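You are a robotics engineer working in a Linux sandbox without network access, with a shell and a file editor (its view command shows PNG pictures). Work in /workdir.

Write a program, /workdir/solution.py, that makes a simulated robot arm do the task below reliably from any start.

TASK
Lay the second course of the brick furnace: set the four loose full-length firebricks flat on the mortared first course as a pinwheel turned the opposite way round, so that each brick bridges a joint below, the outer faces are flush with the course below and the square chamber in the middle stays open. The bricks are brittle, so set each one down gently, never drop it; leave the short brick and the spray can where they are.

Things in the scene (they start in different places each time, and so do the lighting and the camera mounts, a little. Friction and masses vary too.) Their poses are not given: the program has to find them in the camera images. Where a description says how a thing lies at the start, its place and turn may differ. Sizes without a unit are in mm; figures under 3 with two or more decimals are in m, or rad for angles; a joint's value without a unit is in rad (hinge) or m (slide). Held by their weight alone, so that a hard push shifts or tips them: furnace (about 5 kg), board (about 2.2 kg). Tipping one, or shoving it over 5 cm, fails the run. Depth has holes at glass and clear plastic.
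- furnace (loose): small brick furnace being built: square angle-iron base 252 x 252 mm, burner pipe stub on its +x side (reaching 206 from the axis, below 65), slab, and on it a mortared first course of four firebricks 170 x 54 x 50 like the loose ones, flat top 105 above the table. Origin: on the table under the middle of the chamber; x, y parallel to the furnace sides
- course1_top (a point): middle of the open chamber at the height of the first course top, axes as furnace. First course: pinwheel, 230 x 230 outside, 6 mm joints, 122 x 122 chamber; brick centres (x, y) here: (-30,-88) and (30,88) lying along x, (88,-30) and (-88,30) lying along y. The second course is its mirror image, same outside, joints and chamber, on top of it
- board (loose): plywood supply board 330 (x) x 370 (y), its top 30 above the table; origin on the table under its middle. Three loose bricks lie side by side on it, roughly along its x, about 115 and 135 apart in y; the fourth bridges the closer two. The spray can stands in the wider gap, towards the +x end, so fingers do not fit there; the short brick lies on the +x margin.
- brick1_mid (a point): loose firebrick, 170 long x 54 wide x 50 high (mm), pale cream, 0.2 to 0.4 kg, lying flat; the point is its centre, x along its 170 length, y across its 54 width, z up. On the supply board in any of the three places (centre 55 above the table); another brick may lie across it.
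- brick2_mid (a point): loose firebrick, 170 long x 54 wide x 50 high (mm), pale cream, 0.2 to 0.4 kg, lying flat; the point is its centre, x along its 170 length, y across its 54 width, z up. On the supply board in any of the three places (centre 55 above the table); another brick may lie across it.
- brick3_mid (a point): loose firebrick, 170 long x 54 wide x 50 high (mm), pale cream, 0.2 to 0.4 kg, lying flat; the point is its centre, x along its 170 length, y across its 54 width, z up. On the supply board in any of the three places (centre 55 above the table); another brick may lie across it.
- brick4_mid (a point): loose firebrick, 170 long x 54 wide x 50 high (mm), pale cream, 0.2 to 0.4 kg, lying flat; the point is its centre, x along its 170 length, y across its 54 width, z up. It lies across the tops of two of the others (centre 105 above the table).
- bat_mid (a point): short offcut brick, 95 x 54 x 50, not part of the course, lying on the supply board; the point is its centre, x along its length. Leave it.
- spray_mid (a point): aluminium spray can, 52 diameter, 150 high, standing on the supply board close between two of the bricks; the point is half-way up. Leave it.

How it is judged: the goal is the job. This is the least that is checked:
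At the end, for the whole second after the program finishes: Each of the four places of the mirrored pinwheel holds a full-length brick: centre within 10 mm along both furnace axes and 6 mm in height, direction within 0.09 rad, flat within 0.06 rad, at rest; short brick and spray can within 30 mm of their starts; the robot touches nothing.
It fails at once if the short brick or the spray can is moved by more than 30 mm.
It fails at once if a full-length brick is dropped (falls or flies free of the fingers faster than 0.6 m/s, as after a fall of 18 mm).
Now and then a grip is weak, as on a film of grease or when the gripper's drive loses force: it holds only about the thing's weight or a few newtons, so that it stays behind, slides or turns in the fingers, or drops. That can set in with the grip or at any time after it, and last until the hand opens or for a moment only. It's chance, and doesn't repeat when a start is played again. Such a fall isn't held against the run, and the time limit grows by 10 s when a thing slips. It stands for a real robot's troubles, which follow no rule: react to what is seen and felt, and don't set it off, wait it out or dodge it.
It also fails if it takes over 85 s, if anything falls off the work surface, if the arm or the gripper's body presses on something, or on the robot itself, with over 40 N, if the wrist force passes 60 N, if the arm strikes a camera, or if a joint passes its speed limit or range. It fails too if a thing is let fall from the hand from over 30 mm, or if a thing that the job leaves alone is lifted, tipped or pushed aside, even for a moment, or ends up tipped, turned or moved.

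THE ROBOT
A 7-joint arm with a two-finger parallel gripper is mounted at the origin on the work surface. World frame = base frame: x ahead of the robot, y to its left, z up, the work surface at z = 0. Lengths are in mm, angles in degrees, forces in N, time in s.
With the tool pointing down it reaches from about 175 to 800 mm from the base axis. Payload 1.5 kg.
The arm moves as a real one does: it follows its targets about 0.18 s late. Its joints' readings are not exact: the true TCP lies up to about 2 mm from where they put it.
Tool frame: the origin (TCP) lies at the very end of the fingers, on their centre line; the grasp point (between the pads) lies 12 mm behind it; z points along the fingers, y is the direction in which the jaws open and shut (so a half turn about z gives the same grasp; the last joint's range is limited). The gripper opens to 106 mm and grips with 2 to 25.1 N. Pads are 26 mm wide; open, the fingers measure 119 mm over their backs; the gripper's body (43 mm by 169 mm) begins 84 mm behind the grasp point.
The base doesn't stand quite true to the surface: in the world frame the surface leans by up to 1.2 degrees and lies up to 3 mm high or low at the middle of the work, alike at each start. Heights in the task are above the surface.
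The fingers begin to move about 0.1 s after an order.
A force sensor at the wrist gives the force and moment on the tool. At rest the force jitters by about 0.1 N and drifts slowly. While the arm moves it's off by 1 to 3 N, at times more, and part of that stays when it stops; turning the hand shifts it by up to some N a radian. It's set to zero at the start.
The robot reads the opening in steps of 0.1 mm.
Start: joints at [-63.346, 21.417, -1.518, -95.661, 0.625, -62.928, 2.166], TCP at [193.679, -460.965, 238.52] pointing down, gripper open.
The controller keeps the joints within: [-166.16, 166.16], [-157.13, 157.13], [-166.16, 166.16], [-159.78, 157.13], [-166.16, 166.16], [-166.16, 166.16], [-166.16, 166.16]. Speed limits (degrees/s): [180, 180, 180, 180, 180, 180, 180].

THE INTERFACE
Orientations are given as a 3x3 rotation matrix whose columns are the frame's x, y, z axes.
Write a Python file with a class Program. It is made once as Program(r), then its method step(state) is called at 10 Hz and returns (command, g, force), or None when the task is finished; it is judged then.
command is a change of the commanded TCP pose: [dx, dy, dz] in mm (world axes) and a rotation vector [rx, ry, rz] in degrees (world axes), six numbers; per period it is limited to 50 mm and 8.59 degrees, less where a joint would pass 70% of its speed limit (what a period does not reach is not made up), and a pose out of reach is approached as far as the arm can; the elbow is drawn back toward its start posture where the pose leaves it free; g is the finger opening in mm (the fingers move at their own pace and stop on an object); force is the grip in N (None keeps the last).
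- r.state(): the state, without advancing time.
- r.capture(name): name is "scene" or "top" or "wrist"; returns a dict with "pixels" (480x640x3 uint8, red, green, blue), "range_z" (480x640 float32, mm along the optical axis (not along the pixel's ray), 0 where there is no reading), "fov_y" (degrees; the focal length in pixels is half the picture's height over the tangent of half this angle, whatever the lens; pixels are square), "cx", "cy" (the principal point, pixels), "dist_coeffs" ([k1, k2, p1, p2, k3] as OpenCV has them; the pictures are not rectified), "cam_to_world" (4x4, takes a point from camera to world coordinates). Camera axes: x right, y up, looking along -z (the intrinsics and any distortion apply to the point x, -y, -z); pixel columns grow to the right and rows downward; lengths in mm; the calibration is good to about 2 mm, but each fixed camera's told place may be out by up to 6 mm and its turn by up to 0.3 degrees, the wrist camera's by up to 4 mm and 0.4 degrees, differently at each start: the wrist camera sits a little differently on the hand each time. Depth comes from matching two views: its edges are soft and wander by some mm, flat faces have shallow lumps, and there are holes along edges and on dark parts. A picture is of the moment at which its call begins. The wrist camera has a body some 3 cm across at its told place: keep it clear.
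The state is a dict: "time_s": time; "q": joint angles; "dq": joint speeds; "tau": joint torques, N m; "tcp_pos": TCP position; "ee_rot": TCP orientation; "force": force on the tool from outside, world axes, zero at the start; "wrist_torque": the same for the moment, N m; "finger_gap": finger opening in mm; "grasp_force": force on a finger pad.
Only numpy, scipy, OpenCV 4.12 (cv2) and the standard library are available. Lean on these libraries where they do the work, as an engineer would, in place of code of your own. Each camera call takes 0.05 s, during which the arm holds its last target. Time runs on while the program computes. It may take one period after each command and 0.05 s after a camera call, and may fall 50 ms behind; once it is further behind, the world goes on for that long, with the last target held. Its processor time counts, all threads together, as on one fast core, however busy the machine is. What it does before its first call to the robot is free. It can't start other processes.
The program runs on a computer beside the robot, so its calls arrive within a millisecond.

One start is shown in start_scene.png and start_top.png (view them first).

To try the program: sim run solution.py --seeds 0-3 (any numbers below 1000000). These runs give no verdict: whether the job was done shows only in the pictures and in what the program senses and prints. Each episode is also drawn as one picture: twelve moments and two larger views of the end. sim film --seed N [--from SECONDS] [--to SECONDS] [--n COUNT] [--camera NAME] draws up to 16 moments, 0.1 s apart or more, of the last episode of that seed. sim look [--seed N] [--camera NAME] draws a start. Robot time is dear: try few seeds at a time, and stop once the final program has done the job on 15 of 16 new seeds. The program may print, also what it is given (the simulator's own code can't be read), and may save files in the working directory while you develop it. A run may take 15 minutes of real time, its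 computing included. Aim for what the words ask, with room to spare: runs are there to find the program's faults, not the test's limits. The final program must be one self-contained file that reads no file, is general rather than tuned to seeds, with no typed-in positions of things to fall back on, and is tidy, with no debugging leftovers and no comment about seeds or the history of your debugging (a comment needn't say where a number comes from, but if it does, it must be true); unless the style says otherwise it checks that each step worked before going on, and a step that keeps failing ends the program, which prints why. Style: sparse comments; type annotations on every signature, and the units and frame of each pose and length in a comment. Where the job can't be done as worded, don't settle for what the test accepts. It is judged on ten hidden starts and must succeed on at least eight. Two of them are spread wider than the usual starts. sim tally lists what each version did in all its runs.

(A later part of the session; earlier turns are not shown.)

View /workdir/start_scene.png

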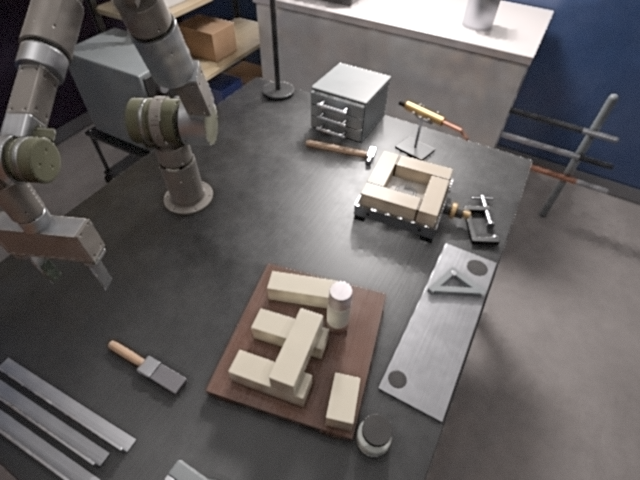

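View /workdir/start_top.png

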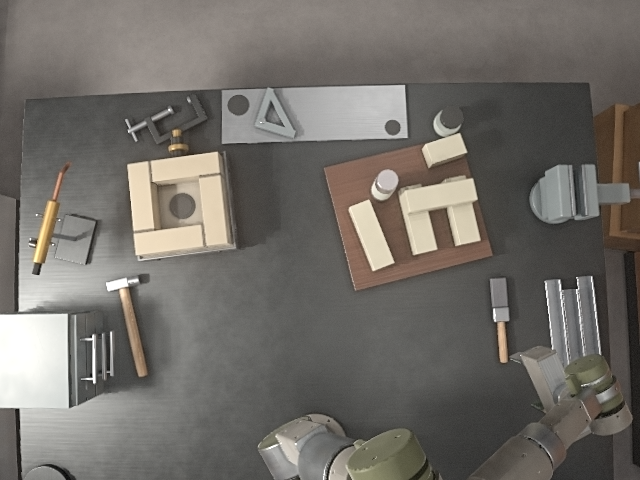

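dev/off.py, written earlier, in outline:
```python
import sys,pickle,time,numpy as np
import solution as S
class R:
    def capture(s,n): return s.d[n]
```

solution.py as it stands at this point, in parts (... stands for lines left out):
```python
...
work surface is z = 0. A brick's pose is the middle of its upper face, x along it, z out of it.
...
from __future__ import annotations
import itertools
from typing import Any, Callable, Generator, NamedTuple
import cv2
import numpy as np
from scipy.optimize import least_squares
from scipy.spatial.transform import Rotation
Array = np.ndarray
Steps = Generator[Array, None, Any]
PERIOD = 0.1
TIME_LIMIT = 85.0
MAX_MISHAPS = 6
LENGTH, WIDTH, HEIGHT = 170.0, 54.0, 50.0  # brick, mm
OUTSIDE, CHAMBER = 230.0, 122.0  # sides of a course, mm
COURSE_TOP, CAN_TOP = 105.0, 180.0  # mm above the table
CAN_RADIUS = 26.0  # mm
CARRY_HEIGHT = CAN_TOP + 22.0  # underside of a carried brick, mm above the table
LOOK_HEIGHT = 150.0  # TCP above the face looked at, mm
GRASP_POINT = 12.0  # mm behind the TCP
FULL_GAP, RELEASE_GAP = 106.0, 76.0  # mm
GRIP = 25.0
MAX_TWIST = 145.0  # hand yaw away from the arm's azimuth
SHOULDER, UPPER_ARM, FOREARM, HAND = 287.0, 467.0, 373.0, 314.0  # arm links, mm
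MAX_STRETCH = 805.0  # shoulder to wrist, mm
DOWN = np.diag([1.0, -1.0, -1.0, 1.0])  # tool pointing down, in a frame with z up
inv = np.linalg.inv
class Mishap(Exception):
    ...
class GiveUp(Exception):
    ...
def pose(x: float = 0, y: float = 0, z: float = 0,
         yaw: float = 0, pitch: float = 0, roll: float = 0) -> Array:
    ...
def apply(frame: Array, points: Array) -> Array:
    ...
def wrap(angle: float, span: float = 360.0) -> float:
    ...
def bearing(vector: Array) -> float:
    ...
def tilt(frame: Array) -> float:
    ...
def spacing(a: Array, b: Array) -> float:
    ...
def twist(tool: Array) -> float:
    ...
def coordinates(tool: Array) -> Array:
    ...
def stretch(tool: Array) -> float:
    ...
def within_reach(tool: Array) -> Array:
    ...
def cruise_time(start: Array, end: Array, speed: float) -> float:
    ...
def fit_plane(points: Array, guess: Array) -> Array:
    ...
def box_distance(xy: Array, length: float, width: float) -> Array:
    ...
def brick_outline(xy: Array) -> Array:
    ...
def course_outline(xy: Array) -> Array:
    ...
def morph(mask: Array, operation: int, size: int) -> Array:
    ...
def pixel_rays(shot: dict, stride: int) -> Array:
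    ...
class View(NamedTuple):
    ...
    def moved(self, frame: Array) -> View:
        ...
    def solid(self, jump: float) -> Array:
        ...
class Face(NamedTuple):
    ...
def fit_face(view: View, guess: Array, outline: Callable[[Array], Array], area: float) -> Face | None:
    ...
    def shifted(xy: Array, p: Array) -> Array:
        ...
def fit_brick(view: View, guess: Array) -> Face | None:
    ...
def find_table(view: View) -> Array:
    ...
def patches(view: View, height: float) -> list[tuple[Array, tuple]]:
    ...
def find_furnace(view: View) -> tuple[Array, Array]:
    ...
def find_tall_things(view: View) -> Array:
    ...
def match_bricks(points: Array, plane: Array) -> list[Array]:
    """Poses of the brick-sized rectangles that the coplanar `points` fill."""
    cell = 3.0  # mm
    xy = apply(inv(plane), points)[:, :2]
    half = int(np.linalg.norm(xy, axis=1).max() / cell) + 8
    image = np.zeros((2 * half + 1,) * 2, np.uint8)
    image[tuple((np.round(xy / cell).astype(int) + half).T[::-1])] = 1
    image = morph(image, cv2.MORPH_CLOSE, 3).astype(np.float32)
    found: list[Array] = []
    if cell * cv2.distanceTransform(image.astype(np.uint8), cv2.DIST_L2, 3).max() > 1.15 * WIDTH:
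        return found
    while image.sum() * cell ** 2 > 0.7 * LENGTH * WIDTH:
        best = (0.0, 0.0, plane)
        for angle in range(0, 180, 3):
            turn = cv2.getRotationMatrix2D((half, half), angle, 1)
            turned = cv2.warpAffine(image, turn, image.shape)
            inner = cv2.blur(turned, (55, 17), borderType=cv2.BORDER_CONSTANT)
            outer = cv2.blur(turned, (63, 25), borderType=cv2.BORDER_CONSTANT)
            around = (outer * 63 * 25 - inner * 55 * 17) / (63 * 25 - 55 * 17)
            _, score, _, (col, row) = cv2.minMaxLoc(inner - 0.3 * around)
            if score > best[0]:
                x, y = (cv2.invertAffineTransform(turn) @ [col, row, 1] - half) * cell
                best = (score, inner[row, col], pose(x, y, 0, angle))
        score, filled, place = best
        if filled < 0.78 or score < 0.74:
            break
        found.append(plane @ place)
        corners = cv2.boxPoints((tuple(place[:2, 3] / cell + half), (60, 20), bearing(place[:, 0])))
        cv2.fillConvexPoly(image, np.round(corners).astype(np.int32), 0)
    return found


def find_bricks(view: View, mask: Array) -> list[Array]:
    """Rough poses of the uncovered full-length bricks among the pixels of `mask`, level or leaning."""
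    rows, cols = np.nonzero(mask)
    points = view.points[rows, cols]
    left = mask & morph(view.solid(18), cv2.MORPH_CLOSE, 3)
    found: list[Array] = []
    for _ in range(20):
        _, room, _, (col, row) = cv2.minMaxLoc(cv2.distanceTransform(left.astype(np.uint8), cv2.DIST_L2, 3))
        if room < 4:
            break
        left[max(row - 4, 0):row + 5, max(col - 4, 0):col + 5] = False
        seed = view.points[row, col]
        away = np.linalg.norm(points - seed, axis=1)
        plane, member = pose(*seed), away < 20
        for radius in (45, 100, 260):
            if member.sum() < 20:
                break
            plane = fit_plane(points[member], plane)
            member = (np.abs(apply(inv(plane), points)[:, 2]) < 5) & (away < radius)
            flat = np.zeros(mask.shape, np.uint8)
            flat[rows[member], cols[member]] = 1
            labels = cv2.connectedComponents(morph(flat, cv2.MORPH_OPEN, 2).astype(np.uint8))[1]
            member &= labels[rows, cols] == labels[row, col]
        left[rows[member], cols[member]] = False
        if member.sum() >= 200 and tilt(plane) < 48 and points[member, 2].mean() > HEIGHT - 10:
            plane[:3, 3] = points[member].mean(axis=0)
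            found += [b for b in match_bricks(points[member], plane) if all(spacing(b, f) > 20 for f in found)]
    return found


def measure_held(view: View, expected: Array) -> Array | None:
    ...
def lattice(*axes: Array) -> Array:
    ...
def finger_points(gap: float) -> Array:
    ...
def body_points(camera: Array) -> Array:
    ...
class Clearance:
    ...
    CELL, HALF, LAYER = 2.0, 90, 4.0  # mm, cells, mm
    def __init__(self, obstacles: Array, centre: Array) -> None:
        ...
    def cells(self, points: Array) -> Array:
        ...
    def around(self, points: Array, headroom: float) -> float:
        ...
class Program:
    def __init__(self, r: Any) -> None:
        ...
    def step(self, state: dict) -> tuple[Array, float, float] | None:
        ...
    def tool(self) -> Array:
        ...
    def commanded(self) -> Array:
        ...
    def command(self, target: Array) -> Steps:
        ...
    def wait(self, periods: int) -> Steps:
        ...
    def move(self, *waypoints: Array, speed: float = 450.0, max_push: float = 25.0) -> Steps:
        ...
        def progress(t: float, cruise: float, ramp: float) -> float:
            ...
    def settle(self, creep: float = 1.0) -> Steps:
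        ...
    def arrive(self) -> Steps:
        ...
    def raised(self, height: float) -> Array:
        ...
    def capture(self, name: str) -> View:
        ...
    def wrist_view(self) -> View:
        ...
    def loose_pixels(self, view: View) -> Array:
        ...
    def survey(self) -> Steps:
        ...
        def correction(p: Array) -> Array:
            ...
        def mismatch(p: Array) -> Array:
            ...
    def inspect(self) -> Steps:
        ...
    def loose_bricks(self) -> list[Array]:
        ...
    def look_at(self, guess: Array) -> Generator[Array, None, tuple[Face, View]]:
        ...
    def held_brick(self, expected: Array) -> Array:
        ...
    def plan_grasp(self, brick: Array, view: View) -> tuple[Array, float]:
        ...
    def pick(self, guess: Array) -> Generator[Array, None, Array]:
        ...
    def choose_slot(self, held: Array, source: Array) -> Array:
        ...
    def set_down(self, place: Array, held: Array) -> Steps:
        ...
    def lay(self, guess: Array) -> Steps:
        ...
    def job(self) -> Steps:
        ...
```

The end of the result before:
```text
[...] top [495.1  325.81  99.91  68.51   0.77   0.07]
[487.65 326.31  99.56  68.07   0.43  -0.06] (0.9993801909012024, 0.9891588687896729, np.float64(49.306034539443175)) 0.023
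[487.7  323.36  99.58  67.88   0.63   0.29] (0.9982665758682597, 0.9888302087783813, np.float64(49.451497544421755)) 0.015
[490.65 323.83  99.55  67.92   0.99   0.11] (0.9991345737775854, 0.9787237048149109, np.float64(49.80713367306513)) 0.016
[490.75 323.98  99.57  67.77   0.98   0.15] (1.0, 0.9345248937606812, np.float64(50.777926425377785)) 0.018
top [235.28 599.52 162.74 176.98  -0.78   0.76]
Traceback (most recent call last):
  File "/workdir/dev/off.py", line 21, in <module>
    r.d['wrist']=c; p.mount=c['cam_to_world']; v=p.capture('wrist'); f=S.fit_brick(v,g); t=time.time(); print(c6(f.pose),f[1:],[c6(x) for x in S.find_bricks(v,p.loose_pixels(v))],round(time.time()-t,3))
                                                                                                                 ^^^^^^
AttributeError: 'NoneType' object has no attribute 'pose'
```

```bash
cd /workdir; cat > dev/dbg.py <<'E'
from off import *
import cv2
om=S.match_bricks
def mb(p,pl):
    o=om(p,pl); print('   seg',len(p),c6(pl),len(o)); return o
S.match_bricks=mb
ims=[]
for i in (1,6):
    r=R(); r.d=pickle.load(open(f'/workdir/data/s{i}.pkl','rb')); p=S.Program(r)
    top=p.capture('top'); p.top_fix=S.inv(S.find_table(top)); top=top.moved(p.top_fix); p.furnace,p.colour=S.find_furnace(top)
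    m=p.loose_pixels(top); print(i); S.find_bricks(top,m)
    im=top.colour[...,::-1].copy(); im[m]=(0,0,255); im[m&S.morph(top.solid(18),cv2.MORPH_CLOSE,3)]=(0,255,0); ims.append(im)
cv2.imwrite('/workdir/a.png',cv2.resize(np.hstack(ims),None,fx=1.5,fy=1.5,interpolation=0))
E
cd dev; python3 dbg.py
```

View /workdir/a.png

```text
1
   seg 1361 [330.92 652.08 170.76   0.02  -0.61  -0.21] 1
   seg 823 [570.14 -58.62  80.55  -0.28   0.17   5.2 ] 0
   seg 1045 [ 543.41 -253.7   130.24    0.02    0.95   -1.13] 1
   seg 551 [ 469.25 -305.18   79.94    0.09   -0.48    2.94] 0
   seg 556 [ 666.1  -281.95   79.67   -0.34    3.58    3.92] 0
   seg 415 [ 489.2  -191.68   80.63   -0.05    0.63    1.6 ] 0
   seg 229 [ 623.47 -150.67  179.22    0.01    2.37   -1.16] 0
   seg 633 [575.43 215.11  55.08   0.03  -0.89  -0.47] 0
   seg 493 [ 607.61 -166.55   79.19   -0.16   11.94   -1.59] 0
   seg 644 [537.01 -47.4   80.59   0.25  -3.67  -1.  ] 0
6
   seg 750 [ 548.27 -290.24  128.78    0.03   -2.37   -1.39] 0
   seg 892 [ 546.16 -252.51  130.29   -0.03    1.49   -1.07] 0
   seg 528 [ 723.27 -231.13   79.08   -0.11   -1.03    1.67] 0
   seg 578 [ 626.09 -203.02   79.88   -0.01    1.03    1.13] 0
   seg 373 [ 614.11 -324.46   79.77   -0.03   -1.36   -2.15] 0
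   seg 999 [549.63 -69.61  79.1   -0.1   -0.63  -0.51] 1
   seg 247 [ 499.25 -324.12   78.82    0.17   -0.9    -2.67] 0
   seg 255 [ 662.35 -133.83  179.42    0.01   -0.93    1.22] 0
   seg 241 [483.99 203.43  58.37   0.     2.56  -0.99] 0
   seg 397 [508.32 210.62  55.68   0.01   3.27   0.02] 0
   seg 344 [487.18 178.28  54.18  -0.08   0.68  -2.49] 0
```

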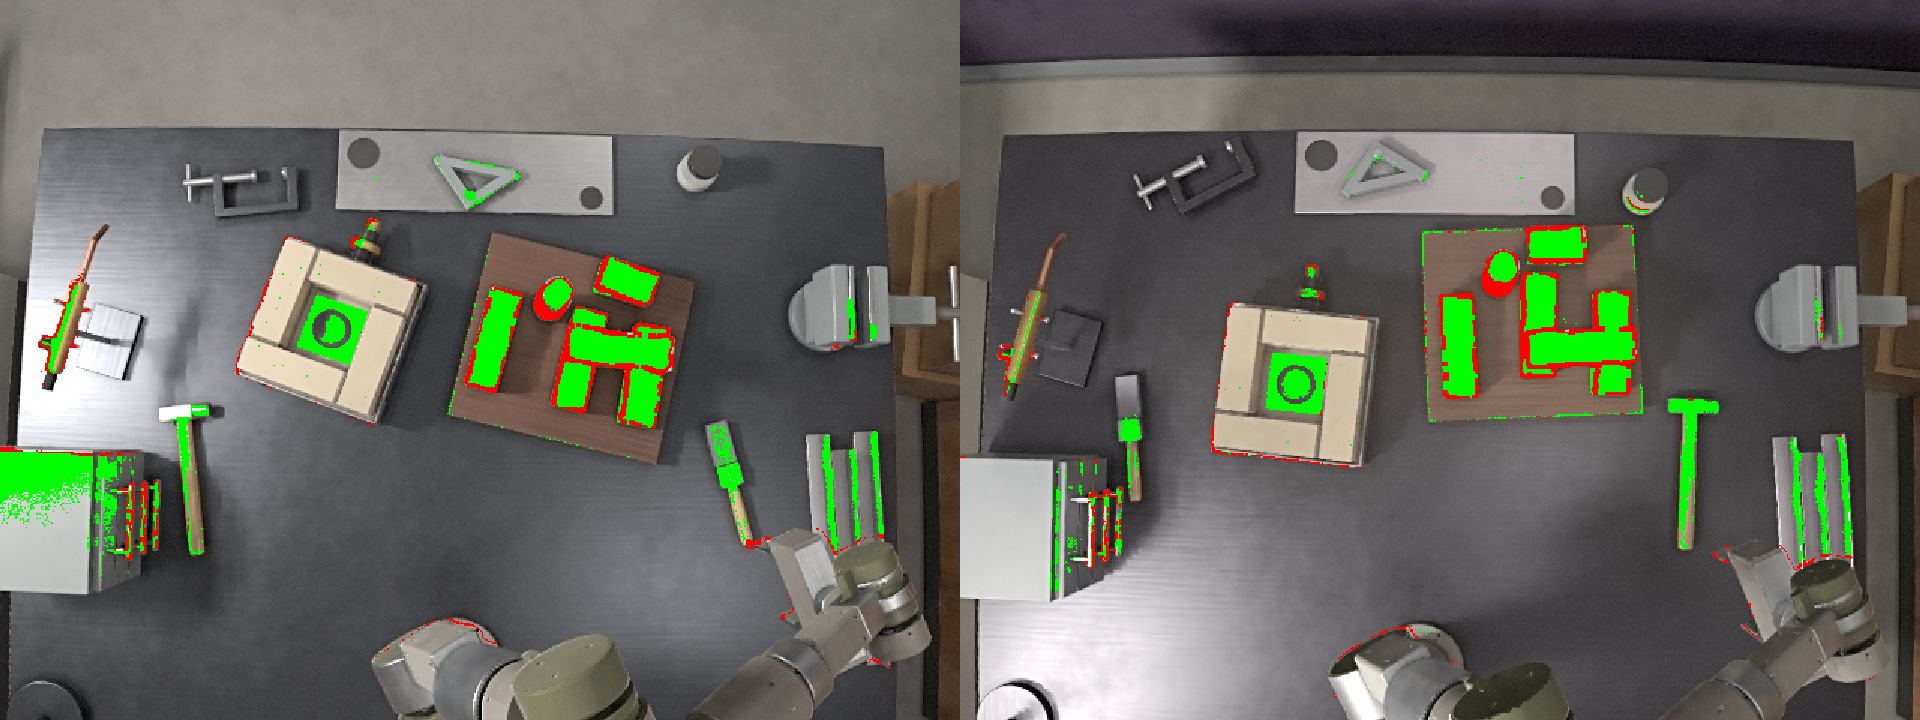

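```bash
cd /workdir; python3 - <<'E'
s=open('solution.py').read()
s=s.replace("""    if cell * cv2.distanceTransform(image.astype(np.uint8), cv2.DIST_L2, 3).max() > 1.15 * WIDTH:
        return found
""","")
s=s.replace("for radius in (45, 100, 260):","for radius in (40, 70, 120, 200, 260):")
s=s.replace("[:, 2]) < 5) & (away < radius)","[:, 2]) < 8) & (away < radius)")
s=s.replace("""        if member.sum() >= 200 and tilt(plane) < 48 and points[member, 2].mean() > HEIGHT - 10:
            plane[:3, 3] = points[member].mean(axis=0)
            found += [b for b in match_bricks(points[member], plane) if all(spacing(b, f) > 20 for f in found)]
""","""        if member.sum() >= 200 and tilt(plane) < 48 and points[member, 2].mean() > HEIGHT - 10:
            plane[:3, 3] = points[member].mean(axis=0)
            found += [b for b in match_bricks(points[member], plane)
                      if stands_proud(view, b) and all(spacing(b, f) > 20 for f in found)]
""")
s=s.replace('''def find_bricks(''','''def stands_proud(view: View, brick: Array) -> bool:
    """Whether the face ends at both long edges, rather than being part of a larger surface."""
    x, y, z = np.moveaxis(apply(inv(brick), view.points[::2, ::2]), -1, 0)
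    level = (np.abs(x) < LENGTH / 2) & (np.abs(z) < 8)
    on_top = np.sum(level & (np.abs(y) < 8))
    return all(np.sum(level & (np.abs(y - side) < 8)) < 0.65 * on_top for side in (-42, 42))


def find_bricks(''')
s=s.replace("""    while image.sum() * cell ** 2 > 0.7 * LENGTH * WIDTH:""","""    while 0.7 < image.sum() * cell ** 2 / (LENGTH * WIDTH) < 4.5:""")
open('solution.py','w').write(s)
E
python3 dev/off.py
cat > dev/hooks.py <<'E'

# ---- dev hooks
import pickle as _pk, os as _os, time as _tm
np.set_printoptions(precision=1,suppress=True,linewidth=200)
def c6(T): return np.r_[T[:3,3],Rotation.from_matrix(T[:3,:3]).as_euler('ZYX',degrees=True)]
_P=Program
class _Rec:
    def __init__(s,r): s.r=r; s.shots=[]
    def state(s): return s.r.state()
    def capture(s,n):
        d=s.r.capture(n); s.shots.append((n,s.r.state(),d)); return d
class Program(_P):
    def __init__(s,r):
        s.rec=_Rec(r); super().__init__(s.rec); s.log=[]; s.weak=False
    def say(s,*a): print(f"{s.state['time_s']:.1f}",*a)
    def step(s,st):
        try: o=super().step(st)
        except Exception:
            import traceback; print(traceback.format_exc()); o=None
        s.log.append((st,s.target.copy(),s.gap,s.holding,coordinates(s.tool())))
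        w=s.holding and st['grasp_force']<18
        if w and not s.weak: s.say('WEAK',st['grasp_force'],st['finger_gap'])
        s.weak=w
        if o is None or (st['time_s']>82 and len(s.log)%30==0):
            n=f'/workdir/data/r{int(s.furnace[0,3])}_{int(s.furnace[1,3])}.pkl'
            _pk.dump((s.log,s.rec.shots,{k:getattr(s,k) for k in('table','mount','top_fix','furnace','colour','tall','slots','laid')}),open(n,'wb'))
            if o is None: print(n)
        return o
    def survey(s):
        yield from super().survey(); s.say('furnace',c6(s.furnace),'table',c6(s.table),'mount',c6(s.mount))
    def inspect(s):
        yield from super().inspect()
        s.say('inspect',{k:c6(inv(s.slots[k])@v)[:4] for k,v in s.laid.items()})
    def plan_grasp(s,b,v):
        t,g=super().plan_grasp(b,v); s.say('grasp',c6(b),c6(inv(b)@t@DOWN)[[0,2,4]],g,'tw',round(twist(t))); s.hl=[]; return t,g
    def held_brick(s,e):
        h=super().held_brick(e); d=c6(inv(e)@h)[[0,2,4]]; s.hl.append(d)
        if np.abs(d).max()>2: s.say('SHIFT',d)
        return h
    def set_down(s,p,h):
        s.say('over slot')
        o=yield from super().set_down(p,h)
        f=[l[0]['force'][2] for l in s.log[-12:]]
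        s.say('released',np.sum(s.hl,0),s.hl[0],'F',np.array(f)-f[0],'gap',s.log[-5][0]['finger_gap']); return o
E
cat > dev/run.sh <<'E'
cd /workdir; cat solution.py dev/hooks.py $2 > dev/t.py; sim run dev/t.py --seeds $1
E
sh dev/run.sh 0-1
```

```text
[233. 216. 189.] [array([ 450.08, -298.23,  129.22,   99.04,    0.06,   -1.26]), array([ 441.37, -107.35,   78.97,    6.09,   -0.07,    3.2 ])] 9111 0.05 0.09
    scene [array([ 455.39, -294.02,  126.6 ,   99.09,    0.59,    4.28])]
[229. 212. 187.] [array([ 542.55, -258.75,  129.84,   84.05,    0.54,   -1.18]), array([561.91, -55.79,  80.13, 164.58,   0.49,  -4.9 ])] 8241 0.04 0.08
    scene [array([ 542.4 , -258.64,  123.1 ,   83.83,   -0.46,    3.68])]
[236. 218. 190.] [array([ 580.79, -330.99,  129.98,   99.  ,   -0.57,   -1.61]), array([ 529.46, -152.17,   79.52,   14.94,    0.08,    1.4 ])] 7804 0.04 0.09
    scene [array([ 514.23, -160.44,   87.4 ,   14.89,    0.53,    3.62]), array([ 580.93, -339.8 ,  136.27,   98.97,    0.4 ,   -0.4 ])]
[218. 202. 173.] [array([468.37, 218.97, 129.88, 111.01,  -0.25,  -1.01]), array([424.67, 404.22,  80.13,  30.  ,   0.07,   0.76])] 8777 0.04 0.06
    scene [array([479.26, 208.95, 131.79, 111.  ,  -0.3 ,   1.6 ])]
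[237. 218. 190.] [array([ 460.64, -241.84,  129.59,   66.09,   -0.5 ,   -2.37]), array([584.89, -68.29,  79.45, 155.99,  -0.46,  -1.43])] 9391 0.04 0.06
    scene [array([ 486.73, -255.6 ,  132.23,   62.62,   -0.5 ,    1.12]), array([616.89, -85.44,  85.28, 156.28,   1.14,  -0.9 ])]
[204. 187. 163.] [array([454.72, 152.68, 128.95,  89.99,  -0.53,  -2.92]), array([454.17, 350.06,  78.93,   2.93,  -0.89,   2.33])] 8309 0.04 0.07
    scene [array([464.48, 151.53, 129.65,  92.85,  -0.38,   2.86])]
[208. 192. 167.] [array([ 545.54, -263.13,  129.36,   93.06,   -0.71,   -1.3 ]), array([547.87, -69.28,  79.03,   2.85,  -0.16,   0.99])] 8041 0.04 0.07
    scene [array([ 554.61, -262.85,  129.02,   92.7 ,   -0.43,    2.  ]), array([541.75, -68.05,  79.66,   0.5 ,   0.4 ,   4.19])]
top [ 424.86 -183.67   98.94   20.01    0.49   -0.31]
[ 431.06 -190.72  105.46   20.53    0.4    -0.56] (0.9998179611650485, 0.9736350178718567, np.float64(49.93482378455626)) 0.022
[ 428.12 -188.29  105.52   20.47    0.56   -0.47] (0.9998184898354308, 0.9696537256240845, np.float64(49.61638259151293)) 0.014
[ 425.49 -191.2   105.48   20.55    0.63   -0.65] (0.9998793145063963, 0.984837532043457, np.float64(49.72570139324578)) 0.015
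[ 425.52 -191.24  105.63   20.52    0.62   -0.64] (1.0, 0.9234809279441833, np.float64(50.46005907892164)) 0.017
top [469.15 220.01 120.31 111.01   0.05  -0.51]
[472.3  214.08 125.08 110.45   0.64   0.63] (0.9993235625704623, 0.9995566010475159, np.float64(49.95884348510075)) [array([472.93, 213.94, 124.86, 111.  ,   0.58,   0.87])] 0.048
[473.81 216.79 124.95 110.63   0.43   0.73] (1.0, 1.0006216764450073, np.float64(50.425379145563866)) [array([424.34, 398.82,  73.12,  29.59,   0.68,   1.46]), array([473.63, 216.65, 124.83, 111.  ,   0.39,   0.16])] 0.056
[473.92 216.96 125.03 110.75   0.48   0.78] (1.0, 1.0007076263427734, np.float64(50.875328053253625)) [array([474.21, 216.25, 124.94, 111.01,   0.41,   0.25])] 0.064
top [495.1  325.81  99.91  68.51   0.77   0.07]
[487.65 326.31  99.56  68.07   0.43  -0.06] (0.9993801909012024, 0.9891588687896729, np.float64(49.306034539443175)) 0.022
[487.7  323.36  99.58  67.88   0.63   0.29] (0.9982665758682597, 0.9888302087783813, np.float64(49.451497544421755)) 0.015
[490.65 323.83  99.55  67.92   0.99   0.11] (0.9991345737775854, 0.9787237048149109, np.float64(49.80713367306513)) 0.015
[490.75 323.98  99.57  67.77   0.98   0.15] (1.0, 0.9345248937606812, np.float64(50.777926425377785)) 0.017
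top [ 581.57 -329.44  132.25   98.99    0.06   -1.16]
[ 582.17 -332.65  132.51  100.4     0.86    0.34] (0.9993545611015491, 0.9997659921646118, np.float64(49.38008392960206)) [array([ 583.48, -334.19,  132.42,  102.  ,    0.75,    1.02])] 0.047
[ 579.27 -332.3   132.31  100.3     0.28    0.48] (1.0, 1.0001338720321655, np.float64(51.122826180916874)) [array([ 579.45, -334.21,  132.19,   99.  ,    0.25,   -0.06])] 0.047
[ 579.63 -332.25  132.45  100.2     0.28    0.33] (1.0, 0.986178994178772, np.float64(51.087967456662646)) [array([ 577.52, -335.15,  132.33,   99.04,    0.27,    0.15])] 0.054
top [578.64 221.1  103.01  71.82   0.73  -0.15]
[568.26 223.26  99.87  71.     0.88   0.28] (0.9993174484983867, 0.9885961413383484, np.float64(48.715665039723)) 0.022
[569.38 219.86  99.84  71.04   0.93  -0.07] (0.9992550285572387, 0.9900606274604797, np.float64(49.35432536391125)) 0.016
[573.14 221.    99.87  70.96   0.6   -0.09] (0.9990715523644467, 0.9756698608398438, np.float64(48.94250623540992)) 0.016
[572.94 220.56  99.58  70.94   0.61  -0.08] (0.99945057267233, 0.9359347820281982, np.float64(49.58586259279014)) 0.017
top [ 542.73 -257.07  134.1    84.05    1.29   -1.17]
[ 541.39 -257.24  130.85   84.61    0.63    0.01] (0.999785269486794, 1.0002195835113525, np.float64(48.98743665240488)) [array([ 541.91, -259.13,  130.78,   84.01,    0.59,    0.39])] 0.04
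[ 537.46 -256.85  130.66   84.39    0.91    0.24] (0.99861714737258, 0.996483325958252, np.float64(50.70113921853335)) [array([ 537.28, -258.82,  130.55,   84.02,    0.82,   -0.11])] 0.052
[ 537.6  -257.43  130.6    84.41    0.96    0.46] (1.0, 0.9872941374778748, np.float64(50.82158303650346)) [array([ 538.  , -258.67,  130.46,   84.03,    0.87,    0.24])] 0.056
seed 0: stopped at 55.47 s: the program stopped with an error, or used up its computing time (55.47 s, 0.32 s of it while the program computed)
  peaks (forces smoothed over 0.04 s; joint_speed as a share of its limit): {'wrist_N': 8.44, 'joint_speed': 0.5}
  printed:
    Traceback (most recent call last):
      File "/workdir/dev/t.py", line 772, in step
        _pk.dump((s.log,s.rec.shots,{k:getattr(s,k) for k in('table','mount','top_fix','furnace','colour','tall','slots','laid')}),open(n,'wb'))
        ~~~~~~~~^^^^^^^^^^^^^^^^^^^^^^^^^^^^^^^^^^^^^^^^^^^^^^^^^^^^^^^^^^^^^^^^^^^^^^^^^^^^^^^^^^^^^^^^^^^^^^^^^^^^^^^^^^^^^^^^^^^^^^^^^^^^^^^^
    OSError: [Errno 27] File too large
    6.2 furnace [489.  325.1 105.   67.9   0.    0. ] table [-0.5 -1.2  0.4 -0.   0.3 -0.7] mount [  78.5   20.9 -153.    90.     0.3  163.7]
    9.3 grasp [ 580.5 -331.8  130.7  100.4    0.    -0.3] [  0. -37.   0.] 78.0 tw 130
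    14.2 over slot
    17.2 released [-0.  -0.1 -0. ] [ 0.4 -0.1 -0.1] F [0.  0.5 0.6 0.7 0.7 0.4 0.4 1.  3.4 6.4 7.6 3. ] gap 53.87199999999999
    18.5 inspect {0: array([-0.1,  0.9, -0.3, -0.2])}
    20.8 grasp [ 527.7 -149.5   80.3   14.9   -0.    -0. ] [  2.1 -36.8 -10. ] 78.0 tw 31
    25.9 over slot
    28.9 released [-1.   0.5 -0.1] [-1.   0.5 -0.1] F [0.  0.3 0.4 0.5 0.4 0.3 0.5 2.4 6.4 9.7 8.7 2.6] gap 53.87199999999999
    30.3 inspect {0: array([ 0.1,  0.2, -0.4,  0.1]), 1: array([-3. ,  2. , -0.2,  0.3])}
    32.7 grasp [ 535.9 -282.1   80.7   14.8   -0.1   -0.1] [  0. -37.   0.] 78.0 tw 43
    37.6 over slot
    40.5 released [-0.2  0.1 -0. ] [-0.2  0.1 -0. ] F [ 0.   0.5  0.5  0.6  0.6  0.5  0.5  1.6  6.9 11.1  9.7  2.5] gap 53.87199999999999
    42.0 inspect {0: array([-0. ,  0.3, -0.3,  0.1]), 1: array([-2.7,  1.9, -0.1,  0.3]), 3: array([ 0.8,  0.4, -0. , -0.1])}
    44.5 grasp [ 596.4 -386.3   81.     9.1   -0.1    0.3] [  0. -37.   0.] 78.0 tw 42
    49.8 over slot
    53.3 released [-0.5 -0.2 -0. ] [-0.4 -0.3 -0.1] F [ 0.  -0.2  0.1  0.3  0.5  0.4  0.2  0.2  3.5  5.6  4.2  4.1] gap 53.87199999999999
    54.7 inspect {0: array([ 0.3,  0.9, -0.4,  0. ]), 1: array([-2.4,  0.7, -0.1,  0.2]), 2: array([-2.5,  1.9, -0.2,  0.4])}
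    54.7 s: the brick does not lie true
    55.4 inspect {0: array([ 0.3,  0.7, -0.3, -0.2]), 1: array([-2. ,  0.7, -0.1,  0.1]), 2: array([-3.1,  1.9, -0.1,  0.1]), 3: array([ 0.1,  0.8, -0.1,  0.1])}
    Second course laid after 55.4 s
seed 1: stopped at 59.75 s: the program stopped with an error, or used up its computing time (59.75 s, 0.3 s of it while the program computed)
  peaks (forces smoothed over 0.04 s; joint_speed as a share of its limit): {'wrist_N': 9.58, 'joint_speed': 0.53}
  printed:
    Traceback (most recent call last):
      File "/workdir/dev/t.py", line 772, in step
        _pk.dump((s.log,s.rec.shots,{k:getattr(s,k) for k in('table','mount','top_fix','furnace','colour','tall','slots','laid')}),open(n,'wb'))
        ~~~~~~~~^^^^^^^^^^^^^^^^^^^^^^^^^^^^^^^^^^^^^^^^^^^^^^^^^^^^^^^^^^^^^^^^^^^^^^^^^^^^^^^^^^^^^^^^^^^^^^^^^^^^^^^^^^^^^^^^^^^^^^^^^^^^^^^^
    OSError: [Errno 27] File too large
    5.3 furnace [ 428.5 -191.   105.    20.6    0.     0. ] table [-0.5 -1.4 -0.3  0.   0.3 -0.7] mount [  77.9   25.3 -153.    90.     0.1  163.7]
    7.2 grasp [475.  213.9 130.1 110.7  -0.1  -0. ] [  0. -37.   0.] 78.0 tw 86
    11.5 over slot
    14.3 released [-1.2  0.3 -0.1] [-1.2  0.4 -0.1] F [0.  0.2 0.4 0.7 0.9 0.6 0.4 0.4 3.2 5.9 6.1 4.2] gap 53.87199999999999
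    15.6 inspect {1: array([ 1.2,  0.1, -0.1,  0.1])}
    18.0 grasp [475.1 151.3  80.2  15.8   0.1  -0. ] [  0. -37.   0.] 78.0 tw -2
    22.6 over slot
    25.5 released [-1.2  0.2 -0. ] [-1.5  0.2  0. ] F [ 0.  -0.1  0.2  0.1  0.3  0.1  0.1  0.9  6.8 10.5 10.4  2.3] gap 53.87199999999999
    26.9 inspect {0: array([ 1. ,  1.1,  0. , -0.1]), 1: array([ 0.9, -0.1, -0. ,  0.1])}
    28.8 grasp [472.1 266.4  80.3  14.5   0.    0. ] [  0. -37.   0.] 78.0 tw -15
    33.4 over slot
    36.3 released [-0.4  0.6  0. ] [-0.6  0.6 -0. ] F [ 0.   0.3  0.4  0.4  0.8  0.6  0.7  0.7  3.5 10.8 10.9  2.5] gap 53.87199999999999
    37.7 inspect {0: array([ 1.1,  0.9, -0. ,  0. ]), 1: array([ 0.5, -0.2, -0.1,  0.2]), 2: array([-3.3,  1.4,  0.1, -0. ])}
    39.9 grasp [429.  399.6  80.3  30.1   0.    0.1] [ -0. -37.   0.] 78.0 tw -13
    45.1 over slot
    48.1 released [-0.6  0.5 -0. ] [-0.7  0.5 -0. ] F [0.  0.4 0.3 0.3 0.5 0.5 0.5 0.4 3.1 8.7 6.7 4. ] gap 53.87199999999999
    49.5 inspect {0: array([ 0.8,  0.2,  0. , -0. ]), 1: array([0.3, 0.7, 0. , 0.3]), 3: array([ 0.4,  1.8, -0.2,  0. ])}
    49.5 s: the brick does not lie true
    50.3 inspect {0: array([ 1. ,  0.3, -0. , -0.1]), 1: array([0.4, 0.6, 0. , 0.1]), 3: array([ 0.6,  1.9, -0.1, -0.2])}
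    52.2 grasp [ 376.4 -122.2  155.    20.8   -0.     0.4] [  0. -37.   0.] 78.0 tw 39
    55.2 SHIFT [-4.6  0.7 -0.1]
    55.5 over slot
    58.3 released [-4.5  0.8  0.1] [-4.6  0.7 -0.1] F [ 0.  -0.1  0.2  0.4  0.7  0.6  0.6  0.6  6.2 13.1 11.7  2.6] gap 53.87199999999999
    59.7 inspect {0: array([ 0.5,  0.9, -0. , -0.2]), 1: array([ 0.8, -0.3, -0. , -0. ]), 2: array([-2.8,  1.4,  0.1,  0.1]), 3: array([-0.5,  1.9, -0.1, -0.2])}
    Second course laid after 59.7 s
seed 0 drawn, picture: /workdir/pics/film_13_0.png
seed 1 drawn, picture: /workdir/pics/film_13_1.png
2 run
```

View /workdir/pics/film_13_1.png

```bash
cd /workdir; ls -la data | tail -4; rm data/r*; python3 - <<'E'
s=open('dev/hooks.py').read()
a=s.index("        if o is None or"); b=s.index("        return o\n    def survey")
s=s[:a]+"""        if o is None or (st['time_s']>82 and len(s.log)%30==0):
            n=f'/workdir/data/r{int(s.furnace[0,3])}_{int(s.furnace[1,3])}'; _os.makedirs(n,exist_ok=True)
            _pk.dump((s.log,{k:getattr(s,k) for k in('table','mount','top_fix','furnace','colour','tall','slots','laid')}),open(n+'/log.pkl','wb'))
            if o is None:
                print(n)
                for sh in s.rec.shots:
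                    if sh[3] not in('held_brick',) or s.odd: _pk.dump(sh,open(f"{n}/{sh[1]['time_s']:06.2f}_{sh[0]}_{sh[3]}.pkl",'wb'))
"""+s[b:]
s=s.replace("s.shots.append((n,s.r.state(),d))","f=__import__('sys')._getframe(2); f=f.f_back if f.f_code.co_name=='wrist_view' else f; s.shots.append((n,s.r.state(),d,f.f_code.co_name))")
s=s.replace("s.weak=False\n","s.weak=False; s.odd=False\n",1).replace("s.say('SHIFT',d)","s.say('SHIFT',d); s.odd=True")
open('dev/hooks.py','w').write(s)
E
sh dev/run.sh 2-5; df -h /workdir
```

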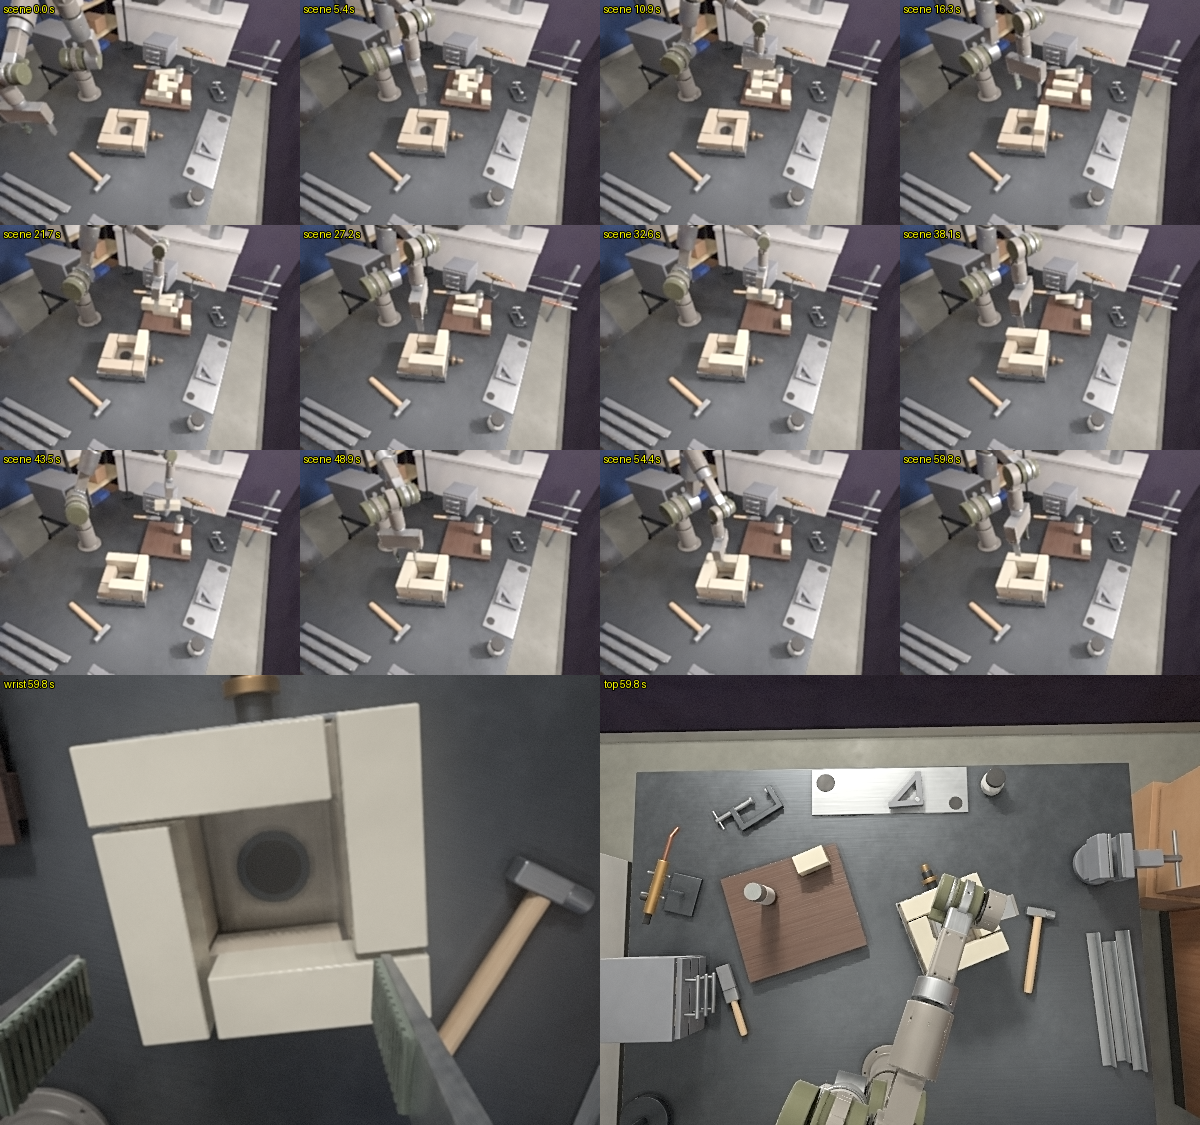

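```text
-rw-r--r-- 1 agent agent  6453226 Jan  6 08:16 s6.pkl
-rw-r--r-- 1 agent agent 21620909 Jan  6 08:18 w425.pkl
-rw-r--r-- 1 agent agent 21620909 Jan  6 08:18 w495.pkl
-rw-r--r-- 1 agent agent 21620909 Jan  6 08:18 w579.pkl
seed 2: ran (78.33 s, 0.53 s of it while the program computed)
  peaks (forces smoothed over 0.04 s; joint_speed as a share of its limit): {'wrist_N': 6.13, 'joint_speed': 0.42}
  printed:
    6.3 furnace [570.7 222.1 105.   71.1   0.    0. ] table [-0.5 -1.2  0.5 -0.   0.3 -0.7] mount [  79.4   22.6 -153.    90.    -0.2  163.6]
    8.4 grasp [ 538.5 -255.8  130.1   84.6   -0.    -0.2] [  0. -37.   0.] 78.0 tw 110
    11.2 s: the brick slipped out of the fingers
    13.5 inspect {}
    16.3 grasp [ 538.6 -254.8  130.    84.4   -0.1   -0.4] [  0. -37.   0.] 78.0 tw 110
    19.4 SHIFT [-2.1 -0.6  0. ]
    20.9 over slot
    24.0 released [-2.3 -0.7  0. ] [-2.1 -0.6  0. ] F [0.  0.4 0.2 0.2 0.1 0.1 0.4 1.5 3.4 5.8 5.9 3.4] gap 53.87199999999999
    25.4 inspect {0: array([ 1.1,  1.1, -0.4,  0.1])}
    27.4 grasp [557.7 -53.   79.8 165.   -0.    0.1] [ -2.1 -36.8 -10. ] 78.0 tw -9
    32.0 over slot
    35.1 released [-1.4 -0.4 -0. ] [-1.6 -0.3 -0. ] F [ 0.  -0.   0.3  0.1 -0.   0.3 -0.   0.   3.3  5.8  6.1  3. ] gap 53.87199999999999
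    36.5 inspect {0: array([ 0.9, -0. , -0.4,  0.1]), 1: array([-2.8,  0.7, -0.3, -0.1])}
    39.1 grasp [ 526.5 -198.4   80.1  166.6    0.1    0.3] [  0. -37.   0.] 78.0 tw 7
    43.5 over slot
    46.5 released [-0.6 -0.4  0. ] [-0.9 -0.4  0. ] F [0.  0.2 0.3 0.4 0.3 0.3 0.4 0.3 3.3 6.3 6.4 2.9] gap 53.87199999999999
    47.9 inspect {0: array([ 0.7,  0. , -0.3,  0.3]), 1: array([-2.6,  0.4, -0.2, -0. ]), 3: array([-0.7,  1.7, -0.3, -0. ])}
    50.0 grasp [ 501.6 -309.2   80.2  170.2    0.1    0.2] [  0. -37.   0.] 78.0 tw 22
    52.2 WEAK 11.89216822385788 53.976
    52.7 s: the brick slipped out of the fingers
    55.3 inspect {0: array([ 1.4,  0.4, -0.2,  0.1]), 1: array([-1.7, -0.4, -0.2, -0.1]), 3: array([ 0.3,  2.4, -0.1, -0.2])}
    57.4 grasp [ 501.4 -308.9   80.2  170.1    0.1    0.2] [ -0. -37.   0.] 78.0 tw 22
    62.3 over slot
    66.0 released [-0.6 -0.3  0. ] [-0.9 -0.3  0. ] F [ 0.   0.3  0.1 -0.1  0.1  0.1  0.1  2.4  5.9  9.7  6.3  3.6] gap 53.87199999999999
    67.4 inspect {0: array([ 0.2,  1. , -0.4,  0.1]), 1: array([-2.3, -0.8, -0.3,  0.3]), 2: array([-3.6,  2.8, -0.3,  0. ])}
    67.4 s: the brick does not lie true
    68.2 inspect {0: array([ 1.1,  0.9, -0.4,  0.2]), 1: array([-2.9, -0.7, -0.3,  0.2]), 3: array([-2.7,  2.3, -0.2, -0. ])}
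    69.3 grasp [479.5 224.1 154.5  71.   -0.1  -0. ] [  0. -37.   0.] 78.0 tw 46
    72.3 SHIFT [-2.3 -0.6  0.1]
    72.4 over slot
    75.5 released [-2.2 -0.7  0.1] [-2.3 -0.6  0.1] F [0.  0.2 0.5 0.3 0.2 0.  0.2 0.3 5.6 9.8 9.8 3.6] gap 53.87199999999999
    76.9 inspect {0: array([ 0.7,  1.1, -0.5,  0.2]), 1: array([-2.4, -0.6, -0.3,  0. ]), 2: array([-4.5,  2.1, -0.3, -0.1]), 3: array([-6.7,  2.6, -0.4, -0.2])}
    Second course laid after 76.9 s
    /workdir/data/r570_222
seed 3: ran (58.96 s, 1.16 s of it while the program computed)
  peaks (forces smoothed over 0.04 s; joint_speed as a share of its limit): {'wrist_N': 9.02, 'joint_speed': 0.54}
  printed:
    6.0 furnace [482.1 232.1 105.   11.5   0.    0. ] table [-0.5 -1.2  0.5  0.   0.3 -0.7] mount [  76.1   22.3 -153.    90.     0.2  163.7]
    8.2 grasp [ 450.  -288.3  130.5  100.1    0.    -0.2] [  0. -37.   0.] 78.0 tw 133
    13.1 over slot
    15.9 released [-1.8  0.5 -0. ] [-1.6  0.6 -0. ] F [ 0.  -0.   0.4  0.4  0.6  0.7  0.4  0.3  4.4  5.9  5.8  3.9] gap 53.87199999999999
    17.3 inspect {1: array([ 0.8,  0.6, -0.2, -0. ])}
    19.5 grasp [442.1 -98.7  80.3   5.4  -0.1   0.2] [  2.1 -36.8 -10. ] 78.0 tw 18
    24.2 over slot
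    27.1 released [-1.5  0.9  0.1] [-1.6  1.   0. ] F [ 0.  -0.3 -0.1  0.2  0.1  0.1  0.2  2.2  8.2 12.3 10.3  2.6] gap 53.87199999999999
    28.5 inspect {1: array([ 1.2, -0.2, -0.2, -0. ]), 2: array([-3.5, -0. ,  0.1, -0.3])}
    30.6 grasp [ 475.3 -227.7   80.5    4.7   -0.1    0.2] [  0. -37.   0.] 78.0 tw 30
    35.2 over slot
    38.1 released [-1.6  0.8  0. ] [-1.5  0.8  0. ] F [0.  0.1 0.3 0.3 0.6 0.8 0.5 0.5 4.8 8.3 8.  3.2] gap 53.87199999999999
    39.5 inspect {0: array([ 1. ,  1.4, -0.1,  0.1]), 1: array([ 1. , -0.1, -0.1,  0.3]), 2: array([-3.6, -0.1,  0.2, -0.2])}
    42.4 grasp [ 487.1 -343.7   80.8    1.1   -0.1    0.1] [  0. -37.   0.] 78.0 tw 36
    47.6 over slot
    50.5 released [-0.3 -1.6 -0.2] [-0.3 -1.7 -0.2] F [ 0.   0.4  0.8  0.6  0.8  0.7  0.6  0.4  4.5 10.7 10.9  2.8] gap 53.87199999999999
    51.8 inspect {0: array([ 1.5,  0.7, -0.1, -0.1]), 1: array([ 0.8,  0.5, -0.1, -0.1]), 3: array([-1. ,  1.4, -0.1,  0.1])}
    51.8 s: the brick does not lie true
    52.6 inspect {0: array([ 1.4,  0.8, -0.1,  0.1]), 1: array([ 0.7,  0.5, -0. ,  0.2]), 3: array([-1.2,  1.5, -0.1,  0. ])}
    52.6 s: no loose brick is to be seen
    53.6 inspect {0: array([ 1.3,  0.9, -0.1,  0. ]), 1: array([ 0.9,  0.6, -0.1, -0. ]), 3: array([-0.7,  1.5, -0. , -0. ])}
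    53.6 s: no loose brick is to be seen
    54.5 inspect {0: array([ 1.4,  0.7, -0.1, -0.1]), 1: array([ 0.5,  0.6, -0.1,  0. ]), 3: array([-0.7,  1.5, -0.1, -0.1])}
    54.5 s: no loose brick is to be seen
    55.5 inspect {0: array([ 1.4,  0.8, -0.1, -0.1]), 1: array([ 1.1,  0.6, -0.1,  0.1]), 3: array([-0.6,  1.5, -0. , -0.1])}
    55.5 s: no loose brick is to be seen
    56.4 inspect {0: array([ 1.1,  0.9, -0.1,  0. ]), 1: array([ 0.7,  0.8, -0.1,  0.1]), 3: array([-1.2,  1.5, -0. , -0.1])}
    56.4 s: no loose brick is to be seen
    57.4 inspect {0: array([ 1.3,  0.7, -0.1, -0.1]), 1: array([ 1. ,  0.7, -0.1,  0.2]), 3: array([-0.6,  1.6, -0. , -0. ])}
    57.4 s: no loose brick is to be seen
    Stopped: too many mishaps, the last: no loose brick is to be seen
    /workdir/data/r482_232
seed 4: ran (75.74 s, 0.49 s of it while the program computed)
  peaks (forces smoothed over 0.04 s; joint_speed as a share of its limit): {'wrist_N': 5.99, 'joint_speed': 0.52}
  printed:
    6.4 furnace [550.5 320.4 105.   71.1   0.    0. ] table [-0.5 -1.1 -4.  -0.   0.3 -0.6] mount [  75.4   22.8 -153.    90.     0.1  163.8]
    9.4 grasp [ 468.7 -235.9  130.5   66.1   -0.     0. ] [ -0. -37.   0.] 78.0 tw 93
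    14.1 over slot
    17.0 released [-1.3  0.2  0. ] [-1.4  0.2  0. ] F [0.  0.5 0.4 0.5 0.3 0.3 0.6 0.5 4.8 8.9 8.3 2.9] gap 53.87199999999999
    18.4 inspect {2: array([-3. ,  2.2, -0.2,  0.2])}
    21.1 grasp [591.  -64.4  80.3 159.4   0.   -0.2] [ -4.1 -36.3 -20. ] 78.0 tw -14
    26.1 over slot
    29.1 released [0.4 0.  0. ] [-0.6  0.1  0. ] F [ 0.   0.  -0.1  0.  -0.1  0.2 -0.1  1.7  3.4  6.6  7.6  2.1] gap 53.87199999999999
    30.6 inspect {1: array([-0.2,  0.6, -0.2,  0.1]), 2: array([-1.9,  2. , -0.3,  0.3])}
    32.7 grasp [ 493.4 -176.4   80.6  155.9    0.    -0. ] [  0. -37.   0.] 78.0 tw -4
    37.3 over slot
    40.2 released [-1.7  0.3  0. ] [-1.6  0.3  0. ] F [0.  0.6 0.8 0.6 0.6 0.6 0.4 1.2 5.8 9.6 9.4 3.4] gap 53.976
    41.6 inspect {1: array([-0.2,  0.7, -0.2,  0.3]), 3: array([ 1.2,  1.3, -0.1, -0.3])}
    41.6 s: the brick does not lie true
    42.4 inspect {1: array([-0. ,  0.6, -0.1,  0.4]), 3: array([ 1.2,  1.2, -0.1, -0.4])}
    44.4 grasp [458.9 322.6 154.7  71.    0.    0.1] [ -0. -37.   0.] 78.0 tw 36
    47.5 over slot
    50.5 released [-1.2  0.5 -0.1] [-1.1  0.5 -0.1] F [0.  0.3 0.8 0.5 0.5 0.4 0.6 0.5 4.9 8.9 8.3 2.7] gap 53.87199999999999
    51.9 inspect {1: array([-0. , -0.4, -0.2,  0. ]), 2: array([-2.1,  1.9, -0.2,  0.2]), 3: array([ 2.5,  1.7, -0.2, -0.2])}
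    54.3 grasp [ 437.2 -277.6   80.5  157.6    0.1    0.1] [  0. -37.   0.] 78.0 tw 10
    59.6 over slot
    62.6 released [-1.  1.  0.] [-0.8  1.1 -0. ] F [0.  0.7 0.9 0.7 0.7 0.6 0.5 0.9 4.2 6.4 5.1 3.5] gap 53.87199999999999
    64.0 inspect {0: array([-2.2,  1.7, -0.3, -0. ]), 2: array([-2.4,  1.2, -0.3,  0. ]), 3: array([ 1.1,  0.6, -0.1, -0.2])}
    64.0 s: the brick does not lie true
    64.8 inspect {0: array([-2.1,  1.7, -0.3, -0.2]), 2: array([-2.4,  1.1, -0.2, -0.1]), 3: array([ 1. ,  0.6, -0.1, -0.4])}
    66.8 grasp [551.2 413.8 154.9 161.3  -0.   -0.1] [ -0. -37.   0.] 78.0 tw -56
    69.9 over slot
    72.9 released [-1.   0.3  0. ] [-1.3  0.3  0. ] F [0.  0.4 0.5 0.5 0.5 0.1 0.4 0.3 3.7 6.  5.8 2.6] gap 53.87199999999999
    74.3 inspect {0: array([-1.9,  0.9, -0.3, -0.1]), 1: array([-1.8,  1.4, -0.2,  0.3]), 2: array([-6.8,  1.8, -0.3,  0.2]), 3: array([ 0.6,  1.1, -0.1, -0.4])}
    Second course laid after 74.3 s
    /workdir/data/r550_320
seed 5: ran (53.53 s, 0.33 s of it while the program computed)
  peaks (forces smoothed over 0.04 s; joint_speed as a share of its limit): {'wrist_N': 7.51, 'joint_speed': 0.54}
  printed:
    6.5 furnace [609.1 285.5 105.   77.1   0.    0. ] table [-0.5 -1.1 -2.6 -0.   0.3 -0.6] mount [  73.8   21.8 -153.    90.    -0.   163.6]
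    9.1 grasp [ 585.1 -245.6  130.8  100.5    0.    -0. ] [  0. -37.   0.] 78.0 tw 123
    13.8 over slot
    16.7 released [-0.4  0.6  0. ] [-0.5  0.7  0. ] F [0.  0.3 0.5 0.6 0.6 0.5 0.6 1.  4.1 6.6 6.9 2.9] gap 53.87199999999999
    18.1 inspect {0: array([-0. ,  1.1, -0.3, -0.3])}
    20.0 grasp [538.6 -55.7  80.3  14.2  -0.   -0.1] [  4.1 -36.3 -20. ] 78.0 tw 20
    24.9 over slot
    28.1 released [0.5 0.7 0.1] [-0.6  0.7  0. ] F [ 0.   0.1  0.   0.1  0.  -0.1 -0.1  2.   4.7  7.4  8.6  3.6] gap 53.87199999999999
    29.5 inspect {0: array([ 0.2,  0.4, -0.3, -0.1]), 1: array([-1.8,  0.3, -0.2, -0.1])}
    31.6 grasp [ 541.3 -192.7   80.7    8.7   -0.     0.1] [  0. -37.   0.] 78.0 tw 28
    36.2 over slot
    39.1 released [-0.8  0.4 -0. ] [-0.9  0.4 -0. ] F [0.  0.6 0.5 0.7 0.4 0.4 0.4 1.9 5.9 8.9 9.6 3.3] gap 53.87199999999999
    40.5 inspect {0: array([ 0.3,  0.3, -0.2,  0.1]), 1: array([-2. ,  0.2, -0.1,  0.1]), 3: array([ 0.7,  1. , -0.1, -0.3])}
    42.7 grasp [ 580.9 -306.3   81.2   13.    -0.1   -0.1] [  0. -37.   0.] 78.0 tw 41
    47.6 over slot
    50.7 released [-0.8  0.2  0.1] [-0.8  0.2  0.1] F [ 0.  -0.1  0.   0.4  0.3  0.3  0.1  1.5  7.2 10.5  7.7  2.6] gap 53.87199999999999
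    52.1 inspect {0: array([-1.1,  1.1, -0.3, -0. ]), 1: array([-1.2, -0.4, -0.1, -0.1]), 2: array([-1.8,  1.5, -0. , -0.1]), 3: array([ 1.8,  1. , -0.2, -0.3])}
    Second course laid after 52.1 s
    /workdir/data/r609_285
seed 2 drawn, picture: /workdir/pics/film_17_2.png
seed 3 drawn, picture: /workdir/pics/film_17_3.png
seed 4 drawn, picture: /workdir/pics/film_17_4.png
seed 5 drawn, picture: /workdir/pics/film_17_5.png
4 run
Filesystem      Size  Used Avail Use% Mounted on
/dev/vda        252G  2.4G   79G   3% /
```

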